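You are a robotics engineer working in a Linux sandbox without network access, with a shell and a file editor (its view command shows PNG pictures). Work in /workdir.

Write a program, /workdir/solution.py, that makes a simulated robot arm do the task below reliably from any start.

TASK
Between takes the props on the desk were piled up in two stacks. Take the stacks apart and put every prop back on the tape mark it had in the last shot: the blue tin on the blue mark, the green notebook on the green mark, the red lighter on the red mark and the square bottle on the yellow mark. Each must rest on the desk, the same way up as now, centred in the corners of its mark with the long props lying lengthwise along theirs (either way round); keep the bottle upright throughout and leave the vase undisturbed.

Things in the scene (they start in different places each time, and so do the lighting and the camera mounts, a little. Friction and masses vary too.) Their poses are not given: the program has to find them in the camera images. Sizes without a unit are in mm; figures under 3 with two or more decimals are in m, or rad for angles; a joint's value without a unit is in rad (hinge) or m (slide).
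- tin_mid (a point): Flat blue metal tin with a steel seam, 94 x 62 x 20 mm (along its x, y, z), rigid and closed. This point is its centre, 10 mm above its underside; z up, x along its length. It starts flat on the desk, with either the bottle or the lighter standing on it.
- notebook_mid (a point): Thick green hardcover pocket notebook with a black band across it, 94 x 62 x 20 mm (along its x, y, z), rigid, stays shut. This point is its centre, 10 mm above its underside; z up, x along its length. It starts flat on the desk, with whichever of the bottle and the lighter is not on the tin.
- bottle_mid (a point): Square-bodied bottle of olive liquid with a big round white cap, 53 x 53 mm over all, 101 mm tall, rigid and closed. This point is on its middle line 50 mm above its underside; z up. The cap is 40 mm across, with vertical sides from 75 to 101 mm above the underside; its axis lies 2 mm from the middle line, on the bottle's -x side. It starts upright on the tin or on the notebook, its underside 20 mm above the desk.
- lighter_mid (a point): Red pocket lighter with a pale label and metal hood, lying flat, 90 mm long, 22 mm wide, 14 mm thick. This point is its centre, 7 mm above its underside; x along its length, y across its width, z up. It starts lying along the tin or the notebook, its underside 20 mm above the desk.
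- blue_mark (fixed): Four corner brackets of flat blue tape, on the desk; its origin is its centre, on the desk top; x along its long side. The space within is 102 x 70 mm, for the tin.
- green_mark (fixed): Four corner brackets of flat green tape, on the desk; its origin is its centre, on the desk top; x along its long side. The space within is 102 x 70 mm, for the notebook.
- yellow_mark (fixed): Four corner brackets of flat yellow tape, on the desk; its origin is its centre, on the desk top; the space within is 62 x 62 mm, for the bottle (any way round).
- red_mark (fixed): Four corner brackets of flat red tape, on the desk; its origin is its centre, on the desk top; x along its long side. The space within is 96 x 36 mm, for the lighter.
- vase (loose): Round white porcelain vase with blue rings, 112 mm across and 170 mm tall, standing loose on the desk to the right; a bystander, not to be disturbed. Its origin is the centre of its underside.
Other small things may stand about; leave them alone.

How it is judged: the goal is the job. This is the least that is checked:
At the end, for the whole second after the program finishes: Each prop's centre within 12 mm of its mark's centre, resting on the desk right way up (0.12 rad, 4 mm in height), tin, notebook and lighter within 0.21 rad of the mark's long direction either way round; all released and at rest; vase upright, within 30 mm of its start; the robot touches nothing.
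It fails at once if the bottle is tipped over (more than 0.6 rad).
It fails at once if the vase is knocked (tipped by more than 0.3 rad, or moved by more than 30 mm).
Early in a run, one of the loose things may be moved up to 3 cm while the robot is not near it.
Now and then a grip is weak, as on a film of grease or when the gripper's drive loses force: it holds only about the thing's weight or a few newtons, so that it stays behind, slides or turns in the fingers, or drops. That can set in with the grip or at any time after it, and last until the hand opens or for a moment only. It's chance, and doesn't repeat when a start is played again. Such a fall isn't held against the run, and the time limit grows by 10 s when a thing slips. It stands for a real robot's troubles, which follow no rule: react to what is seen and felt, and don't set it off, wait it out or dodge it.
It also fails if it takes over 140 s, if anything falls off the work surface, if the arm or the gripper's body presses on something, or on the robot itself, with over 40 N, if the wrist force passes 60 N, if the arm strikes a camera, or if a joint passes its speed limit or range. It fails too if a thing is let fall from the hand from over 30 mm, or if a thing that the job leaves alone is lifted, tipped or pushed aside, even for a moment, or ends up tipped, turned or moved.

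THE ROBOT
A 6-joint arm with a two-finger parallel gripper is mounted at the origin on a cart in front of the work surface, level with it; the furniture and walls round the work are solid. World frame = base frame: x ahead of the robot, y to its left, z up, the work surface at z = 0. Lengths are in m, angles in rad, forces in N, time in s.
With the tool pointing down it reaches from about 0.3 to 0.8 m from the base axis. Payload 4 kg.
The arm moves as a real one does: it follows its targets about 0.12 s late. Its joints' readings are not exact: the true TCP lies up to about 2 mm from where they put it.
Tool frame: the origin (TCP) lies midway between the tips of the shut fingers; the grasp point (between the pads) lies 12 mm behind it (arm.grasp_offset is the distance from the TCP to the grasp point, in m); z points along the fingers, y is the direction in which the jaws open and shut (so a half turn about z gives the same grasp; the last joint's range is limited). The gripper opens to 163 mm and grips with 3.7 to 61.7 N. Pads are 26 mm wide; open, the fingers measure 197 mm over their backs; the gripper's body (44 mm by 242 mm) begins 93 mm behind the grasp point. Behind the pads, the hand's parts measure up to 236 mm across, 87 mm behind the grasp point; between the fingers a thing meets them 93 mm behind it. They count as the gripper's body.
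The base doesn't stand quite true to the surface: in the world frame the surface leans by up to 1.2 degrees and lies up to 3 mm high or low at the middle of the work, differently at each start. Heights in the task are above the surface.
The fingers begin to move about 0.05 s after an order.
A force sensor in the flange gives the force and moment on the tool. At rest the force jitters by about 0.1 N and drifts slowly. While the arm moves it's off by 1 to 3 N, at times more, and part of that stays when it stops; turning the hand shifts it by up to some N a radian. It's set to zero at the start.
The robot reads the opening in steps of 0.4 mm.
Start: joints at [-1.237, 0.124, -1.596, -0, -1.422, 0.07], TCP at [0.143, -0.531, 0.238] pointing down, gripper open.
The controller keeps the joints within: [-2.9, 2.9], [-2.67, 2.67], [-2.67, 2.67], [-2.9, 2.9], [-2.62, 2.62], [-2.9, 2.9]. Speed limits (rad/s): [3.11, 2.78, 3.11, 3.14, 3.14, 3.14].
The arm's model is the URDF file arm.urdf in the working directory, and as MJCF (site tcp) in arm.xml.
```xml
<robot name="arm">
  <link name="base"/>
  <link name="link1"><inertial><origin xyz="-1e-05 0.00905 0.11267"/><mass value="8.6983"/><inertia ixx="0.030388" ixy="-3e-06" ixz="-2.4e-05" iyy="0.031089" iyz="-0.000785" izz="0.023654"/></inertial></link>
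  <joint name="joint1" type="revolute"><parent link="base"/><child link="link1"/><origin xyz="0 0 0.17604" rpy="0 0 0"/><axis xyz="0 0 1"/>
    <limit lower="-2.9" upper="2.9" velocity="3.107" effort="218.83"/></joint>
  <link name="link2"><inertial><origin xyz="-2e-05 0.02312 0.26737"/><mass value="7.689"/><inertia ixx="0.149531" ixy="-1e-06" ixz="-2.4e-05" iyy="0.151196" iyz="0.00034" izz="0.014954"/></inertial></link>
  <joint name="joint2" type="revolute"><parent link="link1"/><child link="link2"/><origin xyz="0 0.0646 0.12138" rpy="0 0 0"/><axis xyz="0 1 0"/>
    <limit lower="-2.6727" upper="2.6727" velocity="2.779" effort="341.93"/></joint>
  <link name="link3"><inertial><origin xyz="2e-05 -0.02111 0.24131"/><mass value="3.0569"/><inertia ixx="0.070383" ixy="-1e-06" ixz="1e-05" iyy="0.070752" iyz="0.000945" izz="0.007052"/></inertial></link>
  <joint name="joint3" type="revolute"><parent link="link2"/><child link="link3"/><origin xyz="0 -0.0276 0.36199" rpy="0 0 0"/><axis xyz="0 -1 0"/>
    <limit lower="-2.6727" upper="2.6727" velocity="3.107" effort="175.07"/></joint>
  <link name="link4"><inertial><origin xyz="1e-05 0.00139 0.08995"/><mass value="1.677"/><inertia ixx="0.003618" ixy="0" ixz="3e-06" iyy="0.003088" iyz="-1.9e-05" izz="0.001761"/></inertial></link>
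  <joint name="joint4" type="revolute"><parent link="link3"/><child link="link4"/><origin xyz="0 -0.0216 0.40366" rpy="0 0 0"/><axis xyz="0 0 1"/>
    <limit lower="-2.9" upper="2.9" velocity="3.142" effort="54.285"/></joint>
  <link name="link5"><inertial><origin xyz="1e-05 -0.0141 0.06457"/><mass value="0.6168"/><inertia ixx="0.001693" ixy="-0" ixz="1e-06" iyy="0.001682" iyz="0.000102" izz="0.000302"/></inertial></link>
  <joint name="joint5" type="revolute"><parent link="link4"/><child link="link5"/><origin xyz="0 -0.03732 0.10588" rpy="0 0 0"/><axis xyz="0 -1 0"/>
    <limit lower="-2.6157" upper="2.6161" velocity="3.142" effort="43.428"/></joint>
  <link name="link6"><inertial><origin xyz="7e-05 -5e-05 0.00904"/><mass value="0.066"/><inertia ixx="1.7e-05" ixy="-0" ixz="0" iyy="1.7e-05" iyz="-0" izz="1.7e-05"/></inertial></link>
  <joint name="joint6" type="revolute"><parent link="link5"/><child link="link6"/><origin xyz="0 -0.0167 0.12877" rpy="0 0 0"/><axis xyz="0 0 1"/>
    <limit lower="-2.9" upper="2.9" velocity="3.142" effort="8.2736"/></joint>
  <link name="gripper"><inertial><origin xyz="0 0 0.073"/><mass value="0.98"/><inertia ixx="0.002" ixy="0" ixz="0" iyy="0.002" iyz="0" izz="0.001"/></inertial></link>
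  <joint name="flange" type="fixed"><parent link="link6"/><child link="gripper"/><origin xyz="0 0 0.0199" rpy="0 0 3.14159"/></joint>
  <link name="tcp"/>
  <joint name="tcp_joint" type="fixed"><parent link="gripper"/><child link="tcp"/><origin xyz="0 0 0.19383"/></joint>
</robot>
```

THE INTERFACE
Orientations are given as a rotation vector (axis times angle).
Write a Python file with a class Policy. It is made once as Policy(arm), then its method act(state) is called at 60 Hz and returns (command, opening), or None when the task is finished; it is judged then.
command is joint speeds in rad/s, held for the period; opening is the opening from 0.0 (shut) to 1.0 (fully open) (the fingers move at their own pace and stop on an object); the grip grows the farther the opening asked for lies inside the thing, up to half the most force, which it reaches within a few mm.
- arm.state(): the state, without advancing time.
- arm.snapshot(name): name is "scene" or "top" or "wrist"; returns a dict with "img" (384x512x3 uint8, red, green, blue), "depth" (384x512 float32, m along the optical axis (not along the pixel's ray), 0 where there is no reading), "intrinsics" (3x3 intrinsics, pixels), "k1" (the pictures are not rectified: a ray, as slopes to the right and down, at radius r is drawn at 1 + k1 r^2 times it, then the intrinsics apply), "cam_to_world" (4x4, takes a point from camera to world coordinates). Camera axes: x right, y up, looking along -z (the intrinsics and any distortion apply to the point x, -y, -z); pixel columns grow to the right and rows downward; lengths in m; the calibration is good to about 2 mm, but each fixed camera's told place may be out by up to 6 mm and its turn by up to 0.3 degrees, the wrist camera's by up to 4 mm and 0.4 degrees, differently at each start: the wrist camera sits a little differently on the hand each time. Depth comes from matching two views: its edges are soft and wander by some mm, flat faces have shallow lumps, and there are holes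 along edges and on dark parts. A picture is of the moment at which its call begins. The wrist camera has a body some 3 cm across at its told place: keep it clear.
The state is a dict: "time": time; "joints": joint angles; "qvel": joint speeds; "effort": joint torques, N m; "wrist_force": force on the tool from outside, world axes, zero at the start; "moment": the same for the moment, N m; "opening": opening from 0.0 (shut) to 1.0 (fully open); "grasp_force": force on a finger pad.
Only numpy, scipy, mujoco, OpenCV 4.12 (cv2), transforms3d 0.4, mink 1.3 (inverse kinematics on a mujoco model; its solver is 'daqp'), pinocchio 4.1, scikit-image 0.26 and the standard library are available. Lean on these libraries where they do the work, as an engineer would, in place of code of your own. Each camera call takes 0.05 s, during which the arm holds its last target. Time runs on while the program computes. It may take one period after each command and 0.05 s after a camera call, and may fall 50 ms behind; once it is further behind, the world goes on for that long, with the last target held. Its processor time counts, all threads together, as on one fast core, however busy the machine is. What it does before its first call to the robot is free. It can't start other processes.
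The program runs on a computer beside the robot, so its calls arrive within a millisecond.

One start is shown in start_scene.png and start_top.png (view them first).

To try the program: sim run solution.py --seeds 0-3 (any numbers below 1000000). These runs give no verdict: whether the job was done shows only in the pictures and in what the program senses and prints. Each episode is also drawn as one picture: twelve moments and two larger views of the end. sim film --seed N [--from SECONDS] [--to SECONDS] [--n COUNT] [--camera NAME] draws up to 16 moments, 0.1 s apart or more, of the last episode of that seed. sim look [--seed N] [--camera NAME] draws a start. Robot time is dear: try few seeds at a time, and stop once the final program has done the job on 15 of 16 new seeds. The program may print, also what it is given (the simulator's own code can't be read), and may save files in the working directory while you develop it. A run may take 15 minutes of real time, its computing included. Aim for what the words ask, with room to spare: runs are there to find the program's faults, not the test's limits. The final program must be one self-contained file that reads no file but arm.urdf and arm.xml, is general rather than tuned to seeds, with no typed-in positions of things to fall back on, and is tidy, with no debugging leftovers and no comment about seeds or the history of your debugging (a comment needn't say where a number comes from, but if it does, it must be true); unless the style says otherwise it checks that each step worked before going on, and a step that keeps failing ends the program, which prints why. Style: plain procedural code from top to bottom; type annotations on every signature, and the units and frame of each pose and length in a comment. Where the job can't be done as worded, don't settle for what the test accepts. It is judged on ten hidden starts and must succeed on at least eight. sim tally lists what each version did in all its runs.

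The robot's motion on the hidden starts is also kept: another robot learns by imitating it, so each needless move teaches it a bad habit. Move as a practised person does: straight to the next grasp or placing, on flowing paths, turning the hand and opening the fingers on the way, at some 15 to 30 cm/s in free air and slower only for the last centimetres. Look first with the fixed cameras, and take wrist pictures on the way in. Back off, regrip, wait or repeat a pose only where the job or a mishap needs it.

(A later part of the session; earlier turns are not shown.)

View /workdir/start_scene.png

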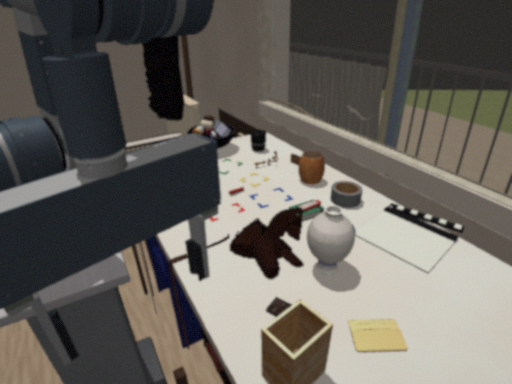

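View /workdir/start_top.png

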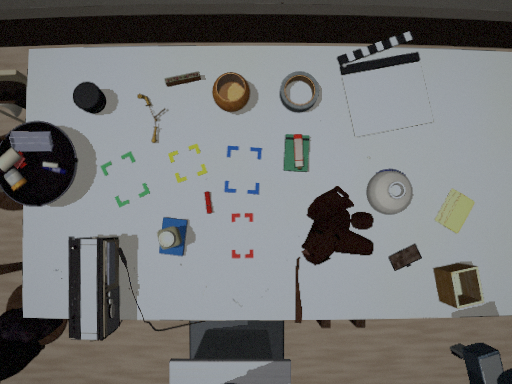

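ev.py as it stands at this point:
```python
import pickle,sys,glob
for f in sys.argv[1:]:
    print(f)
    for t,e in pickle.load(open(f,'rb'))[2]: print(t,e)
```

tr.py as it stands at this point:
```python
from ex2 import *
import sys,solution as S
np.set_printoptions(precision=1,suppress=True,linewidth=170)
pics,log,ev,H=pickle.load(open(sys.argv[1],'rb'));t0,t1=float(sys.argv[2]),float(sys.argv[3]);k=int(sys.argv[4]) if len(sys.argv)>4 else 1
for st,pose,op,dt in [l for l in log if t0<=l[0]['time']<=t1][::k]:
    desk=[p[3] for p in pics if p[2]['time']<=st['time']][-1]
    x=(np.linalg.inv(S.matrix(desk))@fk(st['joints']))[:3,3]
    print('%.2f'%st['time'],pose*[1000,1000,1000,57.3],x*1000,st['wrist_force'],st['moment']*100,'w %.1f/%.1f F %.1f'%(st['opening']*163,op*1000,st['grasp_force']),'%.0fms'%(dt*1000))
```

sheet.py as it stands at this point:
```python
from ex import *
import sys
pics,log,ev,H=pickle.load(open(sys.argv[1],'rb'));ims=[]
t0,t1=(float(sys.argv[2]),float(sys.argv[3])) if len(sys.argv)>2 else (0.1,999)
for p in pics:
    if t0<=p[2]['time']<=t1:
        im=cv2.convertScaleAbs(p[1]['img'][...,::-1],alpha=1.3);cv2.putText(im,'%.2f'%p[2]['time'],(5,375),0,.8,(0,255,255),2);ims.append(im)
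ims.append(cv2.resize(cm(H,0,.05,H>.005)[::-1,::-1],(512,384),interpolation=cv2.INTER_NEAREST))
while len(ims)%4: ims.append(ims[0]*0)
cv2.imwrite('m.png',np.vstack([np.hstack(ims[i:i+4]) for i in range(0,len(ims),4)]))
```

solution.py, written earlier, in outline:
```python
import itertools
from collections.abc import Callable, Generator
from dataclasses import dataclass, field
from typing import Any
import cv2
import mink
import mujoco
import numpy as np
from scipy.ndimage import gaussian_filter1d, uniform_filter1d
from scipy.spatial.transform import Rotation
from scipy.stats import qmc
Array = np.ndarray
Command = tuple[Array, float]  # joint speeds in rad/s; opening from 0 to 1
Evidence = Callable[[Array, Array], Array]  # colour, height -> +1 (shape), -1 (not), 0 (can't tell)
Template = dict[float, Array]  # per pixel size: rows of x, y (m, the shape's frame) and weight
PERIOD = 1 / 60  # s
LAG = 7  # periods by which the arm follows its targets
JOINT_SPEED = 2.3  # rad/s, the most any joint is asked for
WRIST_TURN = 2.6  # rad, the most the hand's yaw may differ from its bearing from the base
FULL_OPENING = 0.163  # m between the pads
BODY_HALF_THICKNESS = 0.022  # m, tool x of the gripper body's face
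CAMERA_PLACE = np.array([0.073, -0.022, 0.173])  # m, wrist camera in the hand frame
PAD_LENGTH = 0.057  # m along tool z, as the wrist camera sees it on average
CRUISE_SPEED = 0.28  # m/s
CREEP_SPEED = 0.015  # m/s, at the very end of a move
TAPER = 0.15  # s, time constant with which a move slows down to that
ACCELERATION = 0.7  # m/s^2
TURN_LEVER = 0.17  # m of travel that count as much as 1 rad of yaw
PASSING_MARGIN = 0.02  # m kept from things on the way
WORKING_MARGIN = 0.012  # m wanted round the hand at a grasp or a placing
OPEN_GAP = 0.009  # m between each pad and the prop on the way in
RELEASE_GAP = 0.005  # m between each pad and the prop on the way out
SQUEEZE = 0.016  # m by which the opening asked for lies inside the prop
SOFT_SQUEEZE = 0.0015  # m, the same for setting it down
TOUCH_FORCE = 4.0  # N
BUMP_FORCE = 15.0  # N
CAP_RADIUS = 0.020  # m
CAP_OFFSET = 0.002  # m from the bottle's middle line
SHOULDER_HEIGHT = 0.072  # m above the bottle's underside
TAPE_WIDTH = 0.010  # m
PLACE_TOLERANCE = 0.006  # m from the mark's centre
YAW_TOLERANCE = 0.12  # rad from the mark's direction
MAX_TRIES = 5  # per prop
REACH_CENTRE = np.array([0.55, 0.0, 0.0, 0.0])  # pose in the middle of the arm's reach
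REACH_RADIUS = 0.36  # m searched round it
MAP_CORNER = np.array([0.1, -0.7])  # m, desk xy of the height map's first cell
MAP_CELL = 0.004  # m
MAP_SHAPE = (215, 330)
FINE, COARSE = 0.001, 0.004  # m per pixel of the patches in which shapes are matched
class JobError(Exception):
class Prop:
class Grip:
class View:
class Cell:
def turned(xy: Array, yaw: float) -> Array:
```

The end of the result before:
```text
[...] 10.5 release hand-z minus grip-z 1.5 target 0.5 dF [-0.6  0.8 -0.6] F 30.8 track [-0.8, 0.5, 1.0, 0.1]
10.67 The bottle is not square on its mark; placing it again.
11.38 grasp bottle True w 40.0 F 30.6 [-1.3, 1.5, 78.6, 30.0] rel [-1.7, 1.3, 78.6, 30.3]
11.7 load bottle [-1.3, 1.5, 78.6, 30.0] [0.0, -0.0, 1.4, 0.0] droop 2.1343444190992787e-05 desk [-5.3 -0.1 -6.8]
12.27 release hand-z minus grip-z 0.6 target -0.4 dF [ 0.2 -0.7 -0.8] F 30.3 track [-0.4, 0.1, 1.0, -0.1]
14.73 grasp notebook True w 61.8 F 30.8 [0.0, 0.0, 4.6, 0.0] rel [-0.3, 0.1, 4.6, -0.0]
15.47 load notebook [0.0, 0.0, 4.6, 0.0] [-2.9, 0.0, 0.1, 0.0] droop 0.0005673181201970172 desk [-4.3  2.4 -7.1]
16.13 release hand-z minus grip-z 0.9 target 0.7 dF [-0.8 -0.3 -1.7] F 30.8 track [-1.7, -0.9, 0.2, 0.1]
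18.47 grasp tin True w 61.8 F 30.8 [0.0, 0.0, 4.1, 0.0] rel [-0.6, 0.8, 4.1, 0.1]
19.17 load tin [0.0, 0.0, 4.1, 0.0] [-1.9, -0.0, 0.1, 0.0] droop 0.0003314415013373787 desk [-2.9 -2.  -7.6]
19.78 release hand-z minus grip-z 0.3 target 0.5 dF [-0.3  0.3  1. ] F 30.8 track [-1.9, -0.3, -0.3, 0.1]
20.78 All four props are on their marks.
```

```bash
cd /workdir; f=data/r_1799218552.843.pkl; python ev.py $f | awk '$1>7 && $1<13'; python tr.py $f 7.7 8.7 2;  python tr.py $f 10.1 10.7 1; python tr.py $f 15.7 16.4 2; python - <<'E'
import pickle,glob,numpy as np
for f in sorted(glob.glob('data/r_*')):
    L=pickle.load(open(f,'rb'))[1];F=np.array([l[0]['wrist_force'] for l in L]);n=np.linalg.norm(F,axis=1);print(f,[(round(L[i][0]['time'],2),F[i].round(1).tolist()) for i in np.argsort(-n)[:3]])
E
python sheet.py $f
```

View /workdir/m.png

```text
7.15    find bottle [625.1, 271.9, 20.0, -31.3] d [-0.3, 1.9, 0.0, -10.8] seen 0.57 tomark 
8.12 grasp bottle True w 40.0 F 29.0 [-1.4, -0.6, 79.4, 40.8] rel [-0.9, -0.2, 79.4, 40.7]
9.85    find lighter [680.3, -16.3, 0.0, 14.5] d [-0.8, -0.0, 0.0, 0.7] seen 0.89 tomark [-0.0, -0.6, 0.0, -0.3]
9.85 load bottle [-1.4, -0.6, 79.4, 40.8] [0.0, 0.0, 6.4, 0.0] droop 0.0005699831382182112 desk [-4.3 -1.3 -7. ]
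10.5 release hand-z minus grip-z 1.5 target 0.5 dF [-0.6  0.8 -0.6] F 30.8 track [-0.8, 0.5, 1.0, 0.1]
10.67    find bottle [684.2, -165.2, 0.0, -8.7] d [1.6, -2.4, 0.0, 6.8] seen 0.94 tomark [0.7, -1.9, 0.0, 6.9]
10.67    find lighter [680.7, -17.7, 0.0, 14.1] d [-0.4, -1.4, 0.0, 0.3] seen 0.91 tomark [0.4, -2.0, 0.0, -0.8]
10.67 The bottle is not square on its mark; placing it again.
11.38 grasp bottle True w 40.0 F 30.6 [-1.3, 1.5, 78.6, 30.0] rel [-1.7, 1.3, 78.6, 30.3]
11.7    find lighter [680.7, -18.0, 0.0, 14.6] d [-0.4, -1.7, 0.0, 0.9] seen 0.93 tomark [0.4, -2.4, 0.0, -0.2]
11.7 load bottle [-1.3, 1.5, 78.6, 30.0] [0.0, -0.0, 1.4, 0.0] droop 2.1343444190992787e-05 desk [-5.3 -0.1 -6.8]
12.27 release hand-z minus grip-z 0.6 target -0.4 dF [ 0.2 -0.7 -0.8] F 30.3 track [-0.4, 0.1, 1.0, -0.1]
12.42    find bottle [683.3, -161.8, 0.0, -20.9] d [0.2, 1.5, 0.0, -5.2] seen 0.93 tomark [-0.2, 1.6, 0.0, -5.2]
12.42    find lighter [681.3, -17.8, 0.0, 13.7] d [0.2, -1.5, 0.0, -0.1] seen 0.95 tomark [1.1, -2.2, 0.0, -1.1]
7.70 [623.6 272.2 100.9   9.5] [625.4 272.9 107.8] [-0.4  2.2 -1.1] [-2.7  0.2 -0.3] w 58.0/58.0 F 0.0 3ms
7.73 [623.6 272.2 100.1   9.5] [625.7 272.9 105.5] [-0.8  2.1 -0.7] [-3.9 -0.1 -1.4] w 58.0/58.0 F 0.0 4ms
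7.77 [623.6 272.2  99.5   9.5] [625.9 273.  103.8] [-1.6  2.5 -0.2] [-3.9 -0.8 -1.3] w 58.0/58.0 F 0.0 1ms
7.80 [623.6 272.2  99.1   9.5] [626.2 273.1 102.5] [-1.2  2.6  0. ] [-3.  -0.7 -1.8] w 58.0/58.0 F 0.0 1ms
7.83 [623.6 272.2  98.6   9.5] [626.4 273.1 101.5] [-0.8  1.3  0.1] [-4.5 -1.2 -0.5] w 58.0/58.0 F 0.0 0ms
7.87 [623.6 272.2  98.1   9.5] [626.5 273.2 100.6] [-1.3  2.1  0.3] [-3.3 -0.5 -0.6] w 58.0/58.0 F 0.0 3ms
7.90 [623.9 272.2  98.7   9.5] [626.4 273.3  99.9] [-1.5  1.5  0.1] [-2.8 -0.5 -1.1] w 58.0/24.0 F 0.0 2ms
7.93 [624.6 272.2 100.5   9.4] [626.3 273.4  99.2] [-0.9  1.5  0.4] [-2.4 -0.3 -1.1] w 58.0/24.0 F 0.0 0ms
7.97 [624.6 272.2 100.5   9.4] [626.1 273.5  98.6] [-1.   1.5  0.3] [-4.3  4.  -0.5] w 57.3/24.0 F 0.0 1ms
8.00 [624.6 272.2 100.5   9.4] [626.1 273.5  98.5] [-0.2  1.5  0.8] [-4.1 -1.  -0.7] w 53.8/24.0 F 0.0 0ms
8.03 [624.6 272.2 100.5   9.4] [626.1 273.4  98.4] [-0.5  1.7  0.7] [-4.8  1.  -0.5] w 48.8/24.0 F 0.0 0ms
8.07 [624.6 272.2 100.5   9.4] [626.1 273.5  98.5] [-0.5  2.3  0.8] [-3.5 -0.2  0.1] w 42.9/24.0 F 0.0 1ms
8.10 [624.6 272.2 100.5   9.4] [626.1 273.5  98.7] [-0.1  1.7  1.3] [-2.1 -2.  -0. ] w 40.0/24.0 F 29.1 0ms
8.13 [624.6 272.2 100.6   9.4] [626.  273.4  98.9] [-0.9  1.8 -0.4] [-3.9  2.7 -0.8] w 40.0/24.0 F 29.0 0ms
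8.17 [624.6 272.2 101.1   9.4] [626.1 273.5  99.3] [-0.5  1.5 -0.4] [-2.9  0.4 -1.2] w 40.0/24.0 F 29.0 0ms
8.20 [624.6 272.2 102.3   9.4] [626.2 273.5  99.6] [-0.4  1.9 -0.3] [-3.3 -0.6 -0.7] w 40.0/24.0 F 29.0 1ms
8.23 [624.6 272.2 104.4   9.4] [626.3 273.6 100. ] [-0.9  2.  -0.7] [-2.5 -0.1 -1.2] w 40.0/24.0 F 29.0 0ms
8.27 [624.6 272.2 107.2   9.4] [626.3 273.6 100.5] [-1.2  2.1 -1. ] [-1.6 -1.7 -1.4] w 40.0/24.0 F 29.0 1ms
8.30 [624.6 272.  110.8   9.5] [626.2 273.6 101. ] [-0.8  2.6 -1.2] [-2.3 -1.2 -0.5] w 40.0/24.0 F 29.0 0ms
8.33 [624.6 271.5 115.2   9.5] [626.  273.4 101.8] [-0.4  2.  -1.8] [-1.5 -0.3 -0.5] w 40.0/24.0 F 29.0 0ms
8.37 [624.8 270.4 120.1   9.5] [625.7 273.3 103.2] [-1.   2.2 -1.9] [-2.6 -0.3 -0.7] w 40.0/24.0 F 29.0 0ms
8.40 [625.1 268.  125.4   9.6] [625.4 273.2 105.4] [ 0.1  2.3 -2.4] [-1.6  0.1 -0.5] w 40.0/24.0 F 29.0 0ms
8.43 [625.7 263.8 130.4   9.7] [625.2 273.1 108.6] [ 0.3  1.8 -3. ] [2.8 1.9 0.6] w 40.0/24.0 F 29.0 0ms
8.47 [626.5 257.7 134.3  10. ] [625.2 272.7 112.8] [ 0.4  1.8 -2.4] [ 6.1  2.7 -0.9] w 40.0/24.0 F 29.0 0ms
8.50 [627.5 250.  136.4  10.2] [625.8 271.5 118. ] [-0.7  2.1 -2.5] [10.9  3.8 -1.1] w 40.0/24.0 F 29.0 0ms
8.53 [628.6 241.3 136.9  10.6] [626.8 269.  123.7] [ 0.1  4.6 -1. ] [12.5  4.3 -1.4] w 40.0/24.0 F 29.0 0ms
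8.57 [629.8 232.2 136.7  10.9] [628.4 264.9 129.3] [-1.2  3.2 -2. ] [10.4  8.9 -1.6] w 40.0/24.0 F 29.0 0ms
8.60 [631.  223.  136.3  11.2] [630.7 259.5 134.8] [ 0.3  3.6 -1.1] [ 9.9  3.  -0.4] w 40.0/24.0 F 29.0 0ms
8.63 [632.2 213.8 135.9  11.5] [633.3 252.9 139.3] [ 0.4  2.5 -0.5] [ 7.9 -0.2  0.6] w 40.0/24.0 F 29.0 1ms
8.67 [633.4 204.6 135.5  11.9] [635.5 245.  142.3] [0.6 4.1 0.6] [ 0.5 -5.  -0.6] w 40.0/24.0 F 23.3 1ms
8.70 [634.6 195.5 135.1  12.2] [636.9 236.1 143.7] [ 0.   2.9 -0.4] [ 1.1 -3.7 -1.5] w 40.0/24.0 F 9.9 0ms
10.10 [ 681.7 -161.3  108.5   25. ] [ 680.1 -140.7  125.8] [-0.4  1.5 -0.6] [-5.1  2.4 -0.2] w 39.7/24.0 F 30.9 0ms
10.12 [ 681.8 -162.1  106.4   25.1] [ 680.6 -144.4  125.4] [-0.3  1.  -1.1] [-8.2 -4.2  0.9] w 39.7/24.0 F 30.8 1ms
10.13 [ 681.9 -162.7  104.3   25.1] [ 681.  -147.9  124.8] [-0.4  0.6  0.4] [-11.7  -5.1  -0.2] w 39.7/24.0 F 30.8 0ms
10.15 [ 681.9 -163.   102.2   25.1] [ 681.3 -151.2  123.8] [-1.9  1.4 -0.3] [-12.9  -1.1  -1.7] w 39.7/24.0 F 30.8 2ms
10.17 [ 681.9 -163.2  100.3   25.1] [ 681.5 -154.1  122.7] [-0.8  0.9  0.7] [-15.    1.7  -0.6] w 39.7/38.5 F 30.8 1ms
10.18 [ 681.9 -163.4   98.6   25.1] [ 681.8 -156.8  121.2] [-2.3  0.1  0.1] [-16.4   1.4  -1.6] w 39.7/38.5 F 30.9 2ms
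10.20 [ 682.  -163.4   97.1   25.1] [ 682.1 -159.1  119.4] [-1.6  0.4  0.7] [-17.2  -0.2  -0.7] w 39.7/38.5 F 30.9 2ms
10.22 [ 682.  -163.5   95.7   25.1] [ 682.4 -161.   117.4] [-0.8  0.6  0.7] [-17.8  -3.4  -0.4] w 39.7/38.5 F 30.8 1ms
10.23 [ 682.  -163.5   94.5   25.1] [ 682.5 -162.5  115.1] [-1.7 -0.3  0.4] [-18.7  -4.5  -1.1] w 39.7/38.5 F 30.8 3ms
10.25 [ 682.  -163.5   93.4   25.1] [ 682.6 -163.7  112.8] [-1.5 -0.4 -1.1] [-14.2   1.7  -1.5] w 39.7/38.5 F 30.8 1ms
10.27 [ 682.  -163.5   92.4   25.1] [ 682.8 -164.5  110.5] [-0.6  0.7 -1. ] [-12.7   0.4   0.3] w 39.7/38.5 F 30.8 0ms
10.28 [ 682.  -163.5   91.6   25.1] [ 682.9 -165.   108.3] [-0.6  1.4 -0.4] [-11.9  -3.9  -0.6] w 39.7/38.5 F 30.8 0ms
10.30 [ 682.  -163.5   90.8   25.1] [ 682.8 -165.4  106.1] [ 0.2  1.2 -1.4] [-10.1  -2.2   0.5] w 39.7/38.5 F 30.8 0ms
10.32 [ 682.  -163.5   90.1   25.1] [ 682.7 -165.5  103.9] [-0.3  1.5 -1.9] [-8.6 -1.2 -0.1] w 39.7/38.5 F 30.8 1ms
10.33 [ 682.  -163.5   89.4   25.1] [ 682.5 -165.5  101.8] [-0.3  1.8 -1.1] [-7.4 -2.8 -0.5] w 39.7/38.5 F 30.8 2ms
10.35 [ 682.  -163.5   88.9   25.1] [ 682.2 -165.5   99.8] [-1.   2.  -1.3] [-5.3 -2.2 -0.5] w 39.7/38.5 F 30.9 0ms
10.37 [ 682.  -163.5   88.4   25.1] [ 681.9 -165.3   97.9] [-1.3  1.2 -0.9] [-3.5 -0.9 -1.2] w 39.7/38.5 F 30.8 1ms
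10.38 [ 682.  -163.5   87.9   25.1] [ 681.5 -165.2   96.1] [-1.5  2.9 -0.5] [-2.8 -1.6 -0.3] w 39.7/38.5 F 30.8 0ms
10.40 [ 682.  -163.5   87.5   25.1] [ 681.2 -165.    94.5] [-1.8  2.3 -0.9] [-4.7 -0.8 -0.8] w 39.7/38.5 F 30.9 0ms
10.42 [ 682.  -163.5   87.2   25.1] [ 680.8 -164.9   93. ] [-1.5  2.1 -0.7] [-2.   1.1  0. ] w 39.7/38.5 F 30.9 0ms
10.43 [ 682.  -163.5   86.9   25.1] [ 680.4 -164.8   91.6] [-1.2  1.9 -0.9] [-1.5  1.1 -0.4] w 39.7/38.5 F 30.8 2ms
10.45 [ 682.  -163.5   86.6   25.1] [ 680.1 -164.7   90.5] [-1.1  2.4 -1.3] [-2.8  0.9  0.2] w 39.7/38.5 F 30.8 0ms
10.47 [ 682.  -163.5   86.5   25.1] [ 679.9 -164.6   89.4] [-1.9  2.4 -1.6] [-2.1  0.9 -1.1] w 39.7/38.5 F 30.9 1ms
10.48 [ 682.  -163.5   86.2   25.1] [ 679.7 -164.6   88.6] [-1.9  2.3 -1.9] [-1.9  1.1 -1. ] w 39.7/38.5 F 30.8 2ms
10.50 [ 681.7 -163.3   86.5   25.1] [ 679.5 -164.5   87.9] [-1.9  2.3 -1.2] [-2.3  0.9 -1.7] w 39.7/50.0 F 30.8 7ms
10.52 [ 681.4 -163.1   86.9   25.2] [ 679.5 -164.5   87.3] [-1.3  2.6 -1.3] [-3.3  0.8 -0.8] w 39.7/50.0 F 30.8 0ms
10.53 [ 681.1 -162.9   87.2   25.2] [ 679.4 -164.5   86.9] [-1.5  2.3 -1.3] [-3.1  0.  -1.5] w 39.7/50.0 F 30.8 0ms
10.55 [ 681.1 -162.9   87.2   25.2] [ 679.4 -164.5   86.5] [-1.3  2.3 -1.3] [-3.3 -0.3 -1.6] w 39.7/50.0 F 30.8 0ms
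10.57 [ 681.1 -162.9   87.2   25.2] [ 679.4 -164.5   86.4] [-1.6  2.  -0.4] [-3.5  1.4 -0.6] w 40.4/50.0 F 0.0 0ms
10.58 [ 681.1 -162.9   87.2   25.2] [ 679.5 -164.5   86.4] [-0.9  1.6  0.5] [-3.9 -2.7 -1.2] w 41.8/50.0 F 0.0 0ms
10.60 [ 681.1 -162.9   87.2   25.2] [ 679.5 -164.5   86.3] [-1.5  2.   0.4] [-2.8 -1.8 -1.4] w 43.9/50.0 F 0.0 0ms
10.62 [ 681.1 -162.9   87.2   25.2] [ 679.5 -164.5   86.3] [-1.5  1.9 -0.1] [-2.8  0.5 -0.6] w 45.7/50.0 F 0.0 0ms
10.63 [ 681.1 -162.9   87.2   25.2] [ 679.6 -164.5   86.4] [-1.4  2.  -0.5] [-3.6 -0.6 -0.8] w 47.1/50.0 F 0.0 0ms
10.65 [ 681.1 -162.9   87.2   25.2] [ 679.6 -164.5   86.5] [-0.8  2.2  0.3] [-4.  -1.4 -0.4] w 47.8/50.0 F 0.0 0ms
10.67 [ 681.1 -162.9   87.2   25.2] [ 681.2 -162.9   86. ] [-0.9  2.5 -0.1] [-4.3  0.4 -0.6] w 48.5/58.0 F 0.0 53ms
15.70 [469.1 128.4  35.2   6. ] [475.4 105.4  49.1] [0.2 1.4 0.4] [-5.1 -2.  -0.7] w 61.8/46.0 F 30.8 0ms
15.73 [468.4 131.2  29.9   6.5] [474.4 112.5  48.4] [-0.3  2.6  0.7] [-0.8  6.3 -0.6] w 61.8/46.0 F 30.8 2ms
15.77 [468.1 132.7  24.9   6.8] [473.9 119.4  46.8] [-0.   4.7  1.6] [2.9 5.3 1.3] w 61.8/46.0 F 30.8 2ms
15.80 [467.9 133.4  20.6   7. ] [473.8 125.5  44.1] [-0.   4.5  1.2] [10.6  0.5  0.8] w 61.8/46.0 F 30.8 0ms
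15.83 [467.9 133.6  17.1   7. ] [473.7 130.4  40.4] [-1.   3.7  0. ] [9.9 6.  1. ] w 61.8/60.3 F 30.8 0ms
15.87 [467.9 133.7  14.3   7.1] [473.8 133.9  36.1] [-0.5  3.9  0.5] [10.1  0.6 -0.2] w 61.8/60.3 F 30.8 2ms
15.90 [467.9 133.7  12.1   7.1] [473.7 136.   31.4] [ 0.4  4.5 -0.3] [ 7.5 -1.8 -0.5] w 61.8/60.3 F 30.8 0ms
15.93 [467.9 133.7  10.3   7.1] [473.3 136.9  26.5] [ 0.8  3.3 -0.6] [ 5.  -2.4 -1.6] w 61.8/60.3 F 30.8 1ms
15.97 [467.9 133.7   8.8   7.1] [472.4 136.9  21.5] [ 0.9  1.7 -0.8] [ 0.5 -2.3 -0.5] w 61.8/60.3 F 30.8 2ms
16.00 [467.9 133.7   7.7   7.1] [471.1 136.4  16.9] [-0.7  1.1 -1.3] [-2.5  0.  -0.3] w 61.8/60.3 F 30.8 2ms
16.03 [467.9 133.7   6.8   7.1] [469.8 135.7  12.9] [-0.8  1.6 -1.2] [-5.4  1.3 -1.3] w 61.8/60.3 F 30.8 2ms
16.07 [467.9 133.7   6.    7.1] [468.6 135.1   9.6] [-0.5  2.8 -2.2] [-4.4  2.9 -1.3] w 61.8/60.3 F 30.8 0ms
16.10 [467.9 133.7   5.5   7.1] [467.7 134.7   7.1] [-1.2  3.  -1.9] [-4.9  3.4 -0.5] w 61.8/60.3 F 30.8 0ms
16.13 [467.3 133.4   5.5   7.1] [467.3 134.5   5.4] [-1.3  2.2 -2.4] [-3.8  3.4 -0.5] w 61.8/72.0 F 30.8 3ms
16.17 [466.1 132.9   5.6   7.1] [467.1 134.4   4.4] [-1.6  1.7  0.8] [2.9 8.1 1.7] w 61.8/72.0 F 30.8 0ms
16.20 [466.1 132.9   5.6   7.1] [467.3 134.5   4.3] [0.3 2.4 0.8] [-0.8 -1.6  0.9] w 62.5/72.0 F 0.0 0ms
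16.23 [466.1 132.9   5.6   7.1] [467.6 134.6   4.3] [1.1 1.6 0.8] [-0.5 -3.6  0.7] w 66.0/72.0 F 0.0 0ms
16.27 [466.1 132.9   5.6   7.1] [467.7 134.6   4.5] [ 0.1  1.6 -0.8] [-3.9  3.1  1.3] w 68.9/72.0 F 0.0 0ms
16.30 [466.1 132.9   5.7   7.1] [466.7 133.    5.1] [0.4 2.1 0.2] [-2.3 -0.1  0.2] w 70.6/72.0 F 0.0 48ms
16.38 [466.1 132.9   5.9   7.1] [467.1 133.2   6.2] [-0.5  1.8  0. ] [-1.8 -0.7 -0.3] w 71.7/72.0 F 0.0 0ms
data/r_1799218535.654.pkl [(16.5, [-8.0, -0.6, 35.7]), (16.48, [-6.4, 1.1, 32.0]), (8.83, [-7.0, 2.3, 19.9])]
data/r_1799218552.843.pkl [(19.82, [-8.7, 0.7, 51.6]), (19.83, [-9.6, 0.0, 44.8]), (19.8, [-10.2, -0.5, 26.2])]
```

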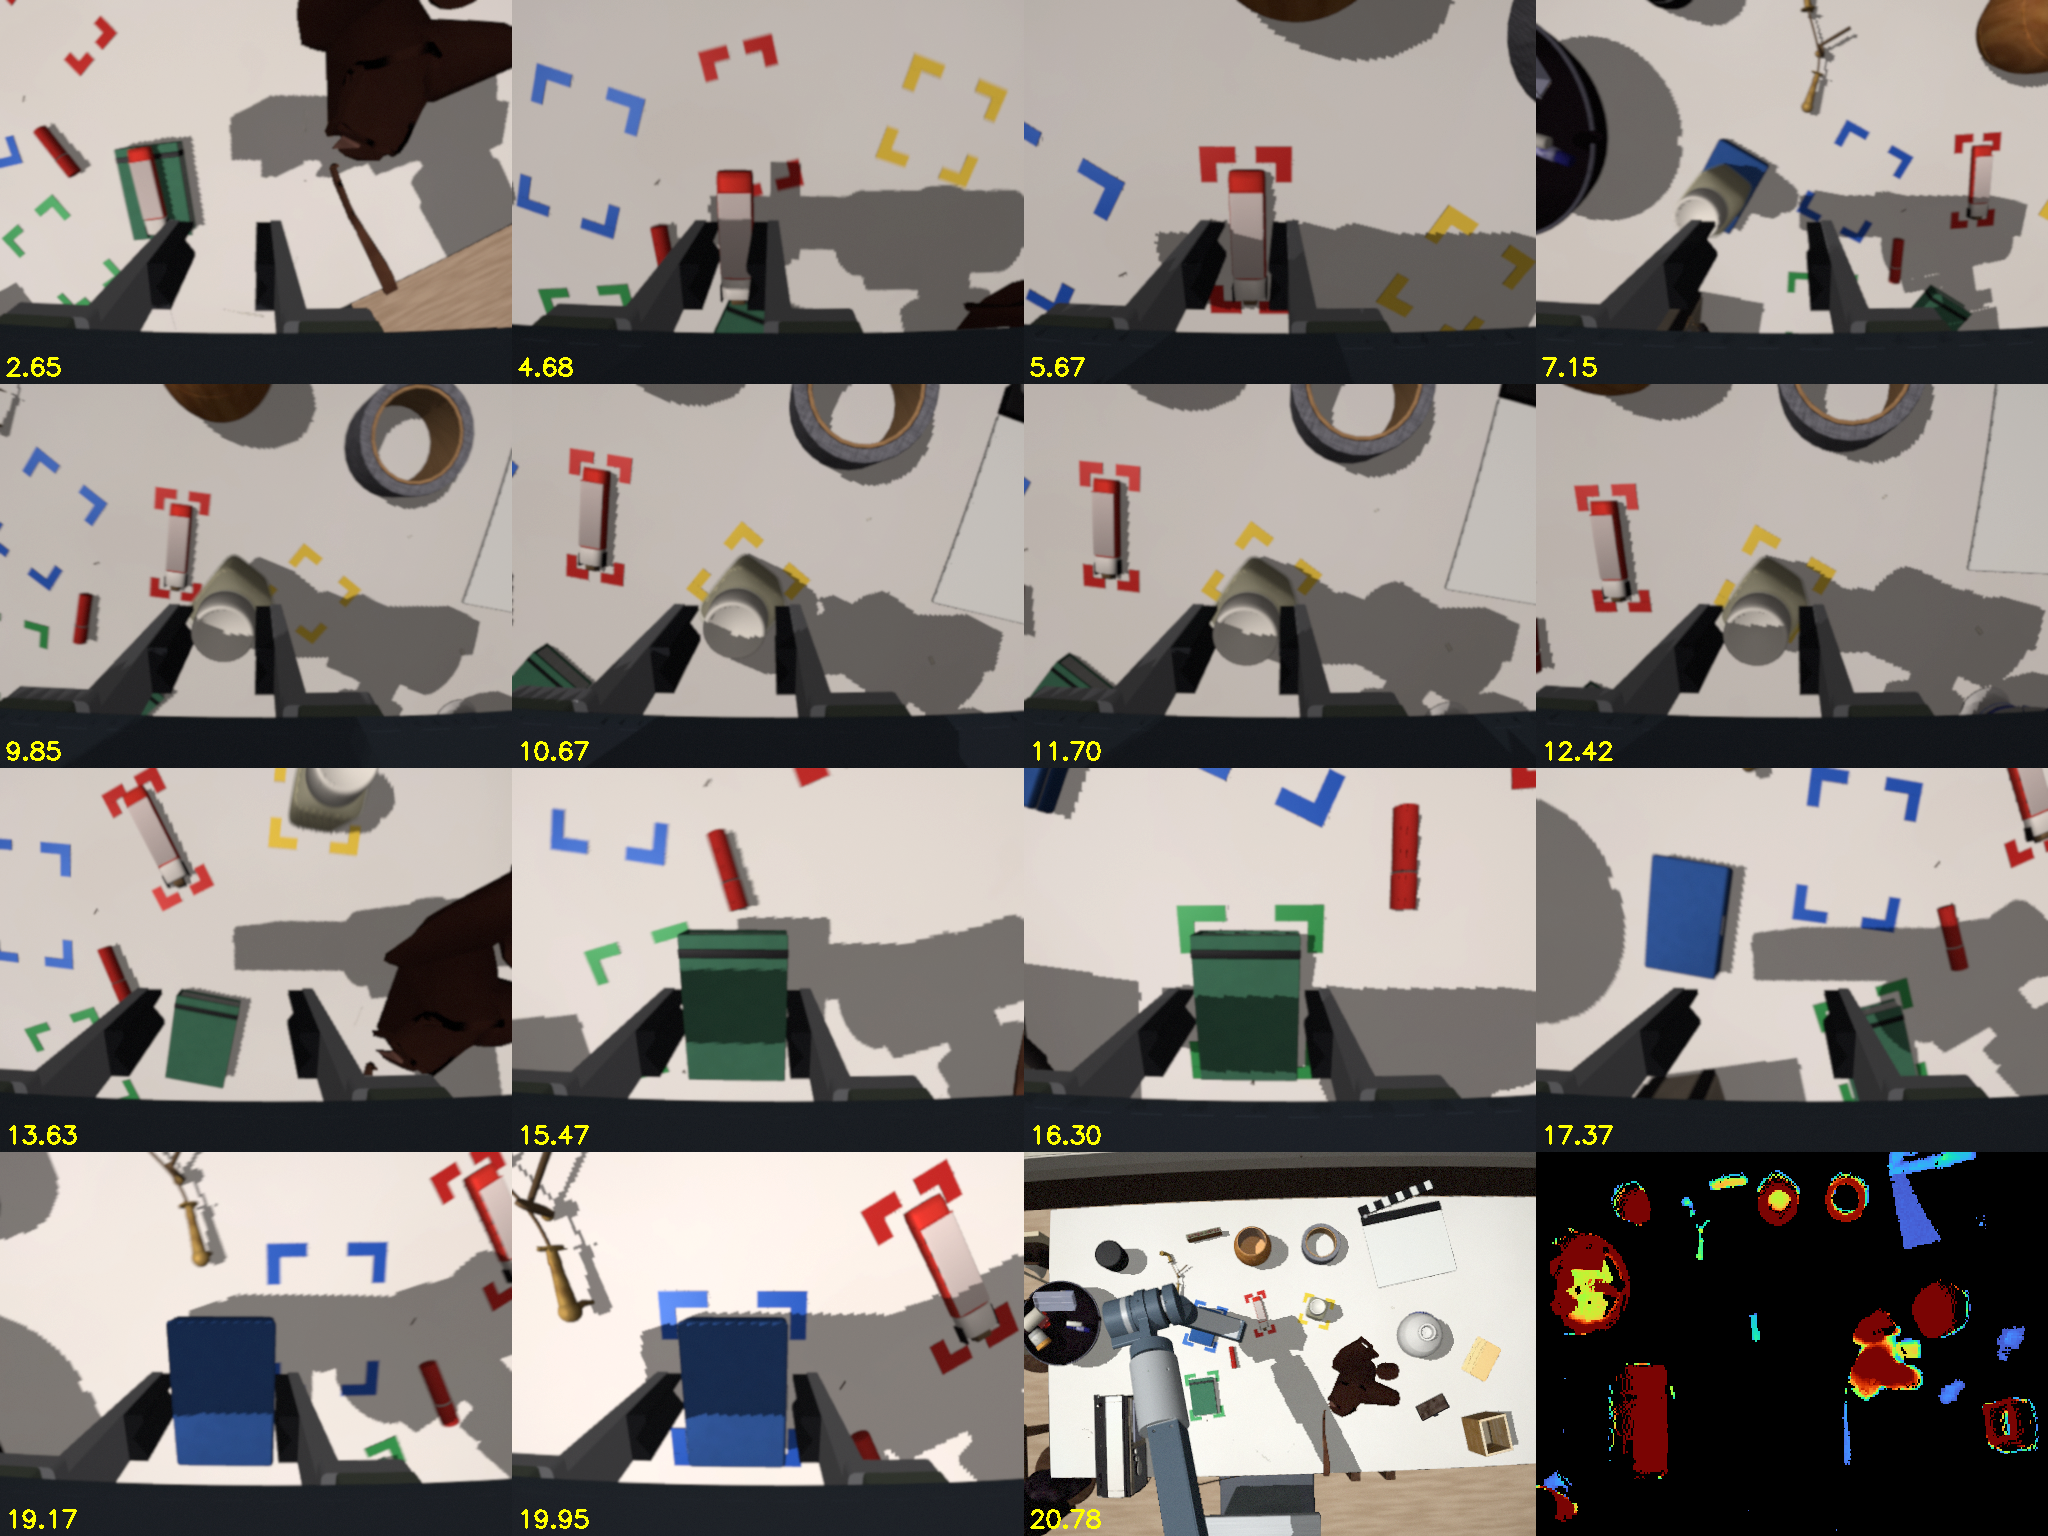

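```bash
cd /workdir; cat > rv.py <<'E'
import os; os.environ['OPENBLAS_NUM_THREADS']='1'
import pickle,glob,time,numpy as np,cv2,copy,sys
import solution as S
np.set_printoptions(precision=1,suppress=True,linewidth=170)
f=lambda p:(p*[1000,1000,1000,57.3])
class Arm:
    def snapshot(s,n): return copy.deepcopy(s.p)
def views(fn):
    pics=pickle.load(open(fn,'rb'))[0];a=Arm();c=S.Policy(a).cell
    for name,pic,st,desk,td,me,pose,props in pics[2:]:
        a.p=pic;c.state=st;c.desk=desk.copy();c.top_desk=td;c.mount_error=me;c.pose=pose;c.targets=[0]
        for n,(p,m) in props.items(): c.props[n].pose=p.copy();c.props[n].mark=m.copy()
        if name=='wrist': v=S.wrist_view(c);S.align_with_marks(c,v)
        else: v=S.top_view(c)
        yield c,v
E
cat > b.py <<'E'
from rv import *
T=[]
for fn in sorted(glob.glob('old/r_*')+glob.glob('data/r_*')):
    for c,v in views(fn):
        b=c.props['bottle'];h=S.hand_pose(c)
        if not v.close_up:continue
        for g in (b.pose,np.r_[h[:2],h[2]-.08,0]):
            p,s=S.find_prop(v,b,g,.045,.5)
            if s>.5 and np.linalg.norm(p[:2]-h[:2])<.13:
                col,H=S.patch_at(v,p+[0,0,.066,0],100,.0005)
                a=np.clip(col[...,::-1]*190,0,255).astype('uint8');e=cv2.applyColorMap(np.clip(np.nan_to_num(H-p[2]-.04)/.065*255,0,255).astype('uint8'),cv2.COLORMAP_TURBO)
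                for im in(a,e): cv2.polylines(im,[cv2.boxPoints(((100,100),(106,106),np.degrees(p[3]))).astype(int)],1,(255,0,255),1)
                T.append(np.hstack([a,e]));break
print(len(T))
while len(T)%4:T.append(T[0]*0)
cv2.imwrite('m.png',np.vstack([np.hstack(T[i:i+4]) for i in range(0,len(T),4)]))
E
python b.py
```

View /workdir/m.png

```text
16
```

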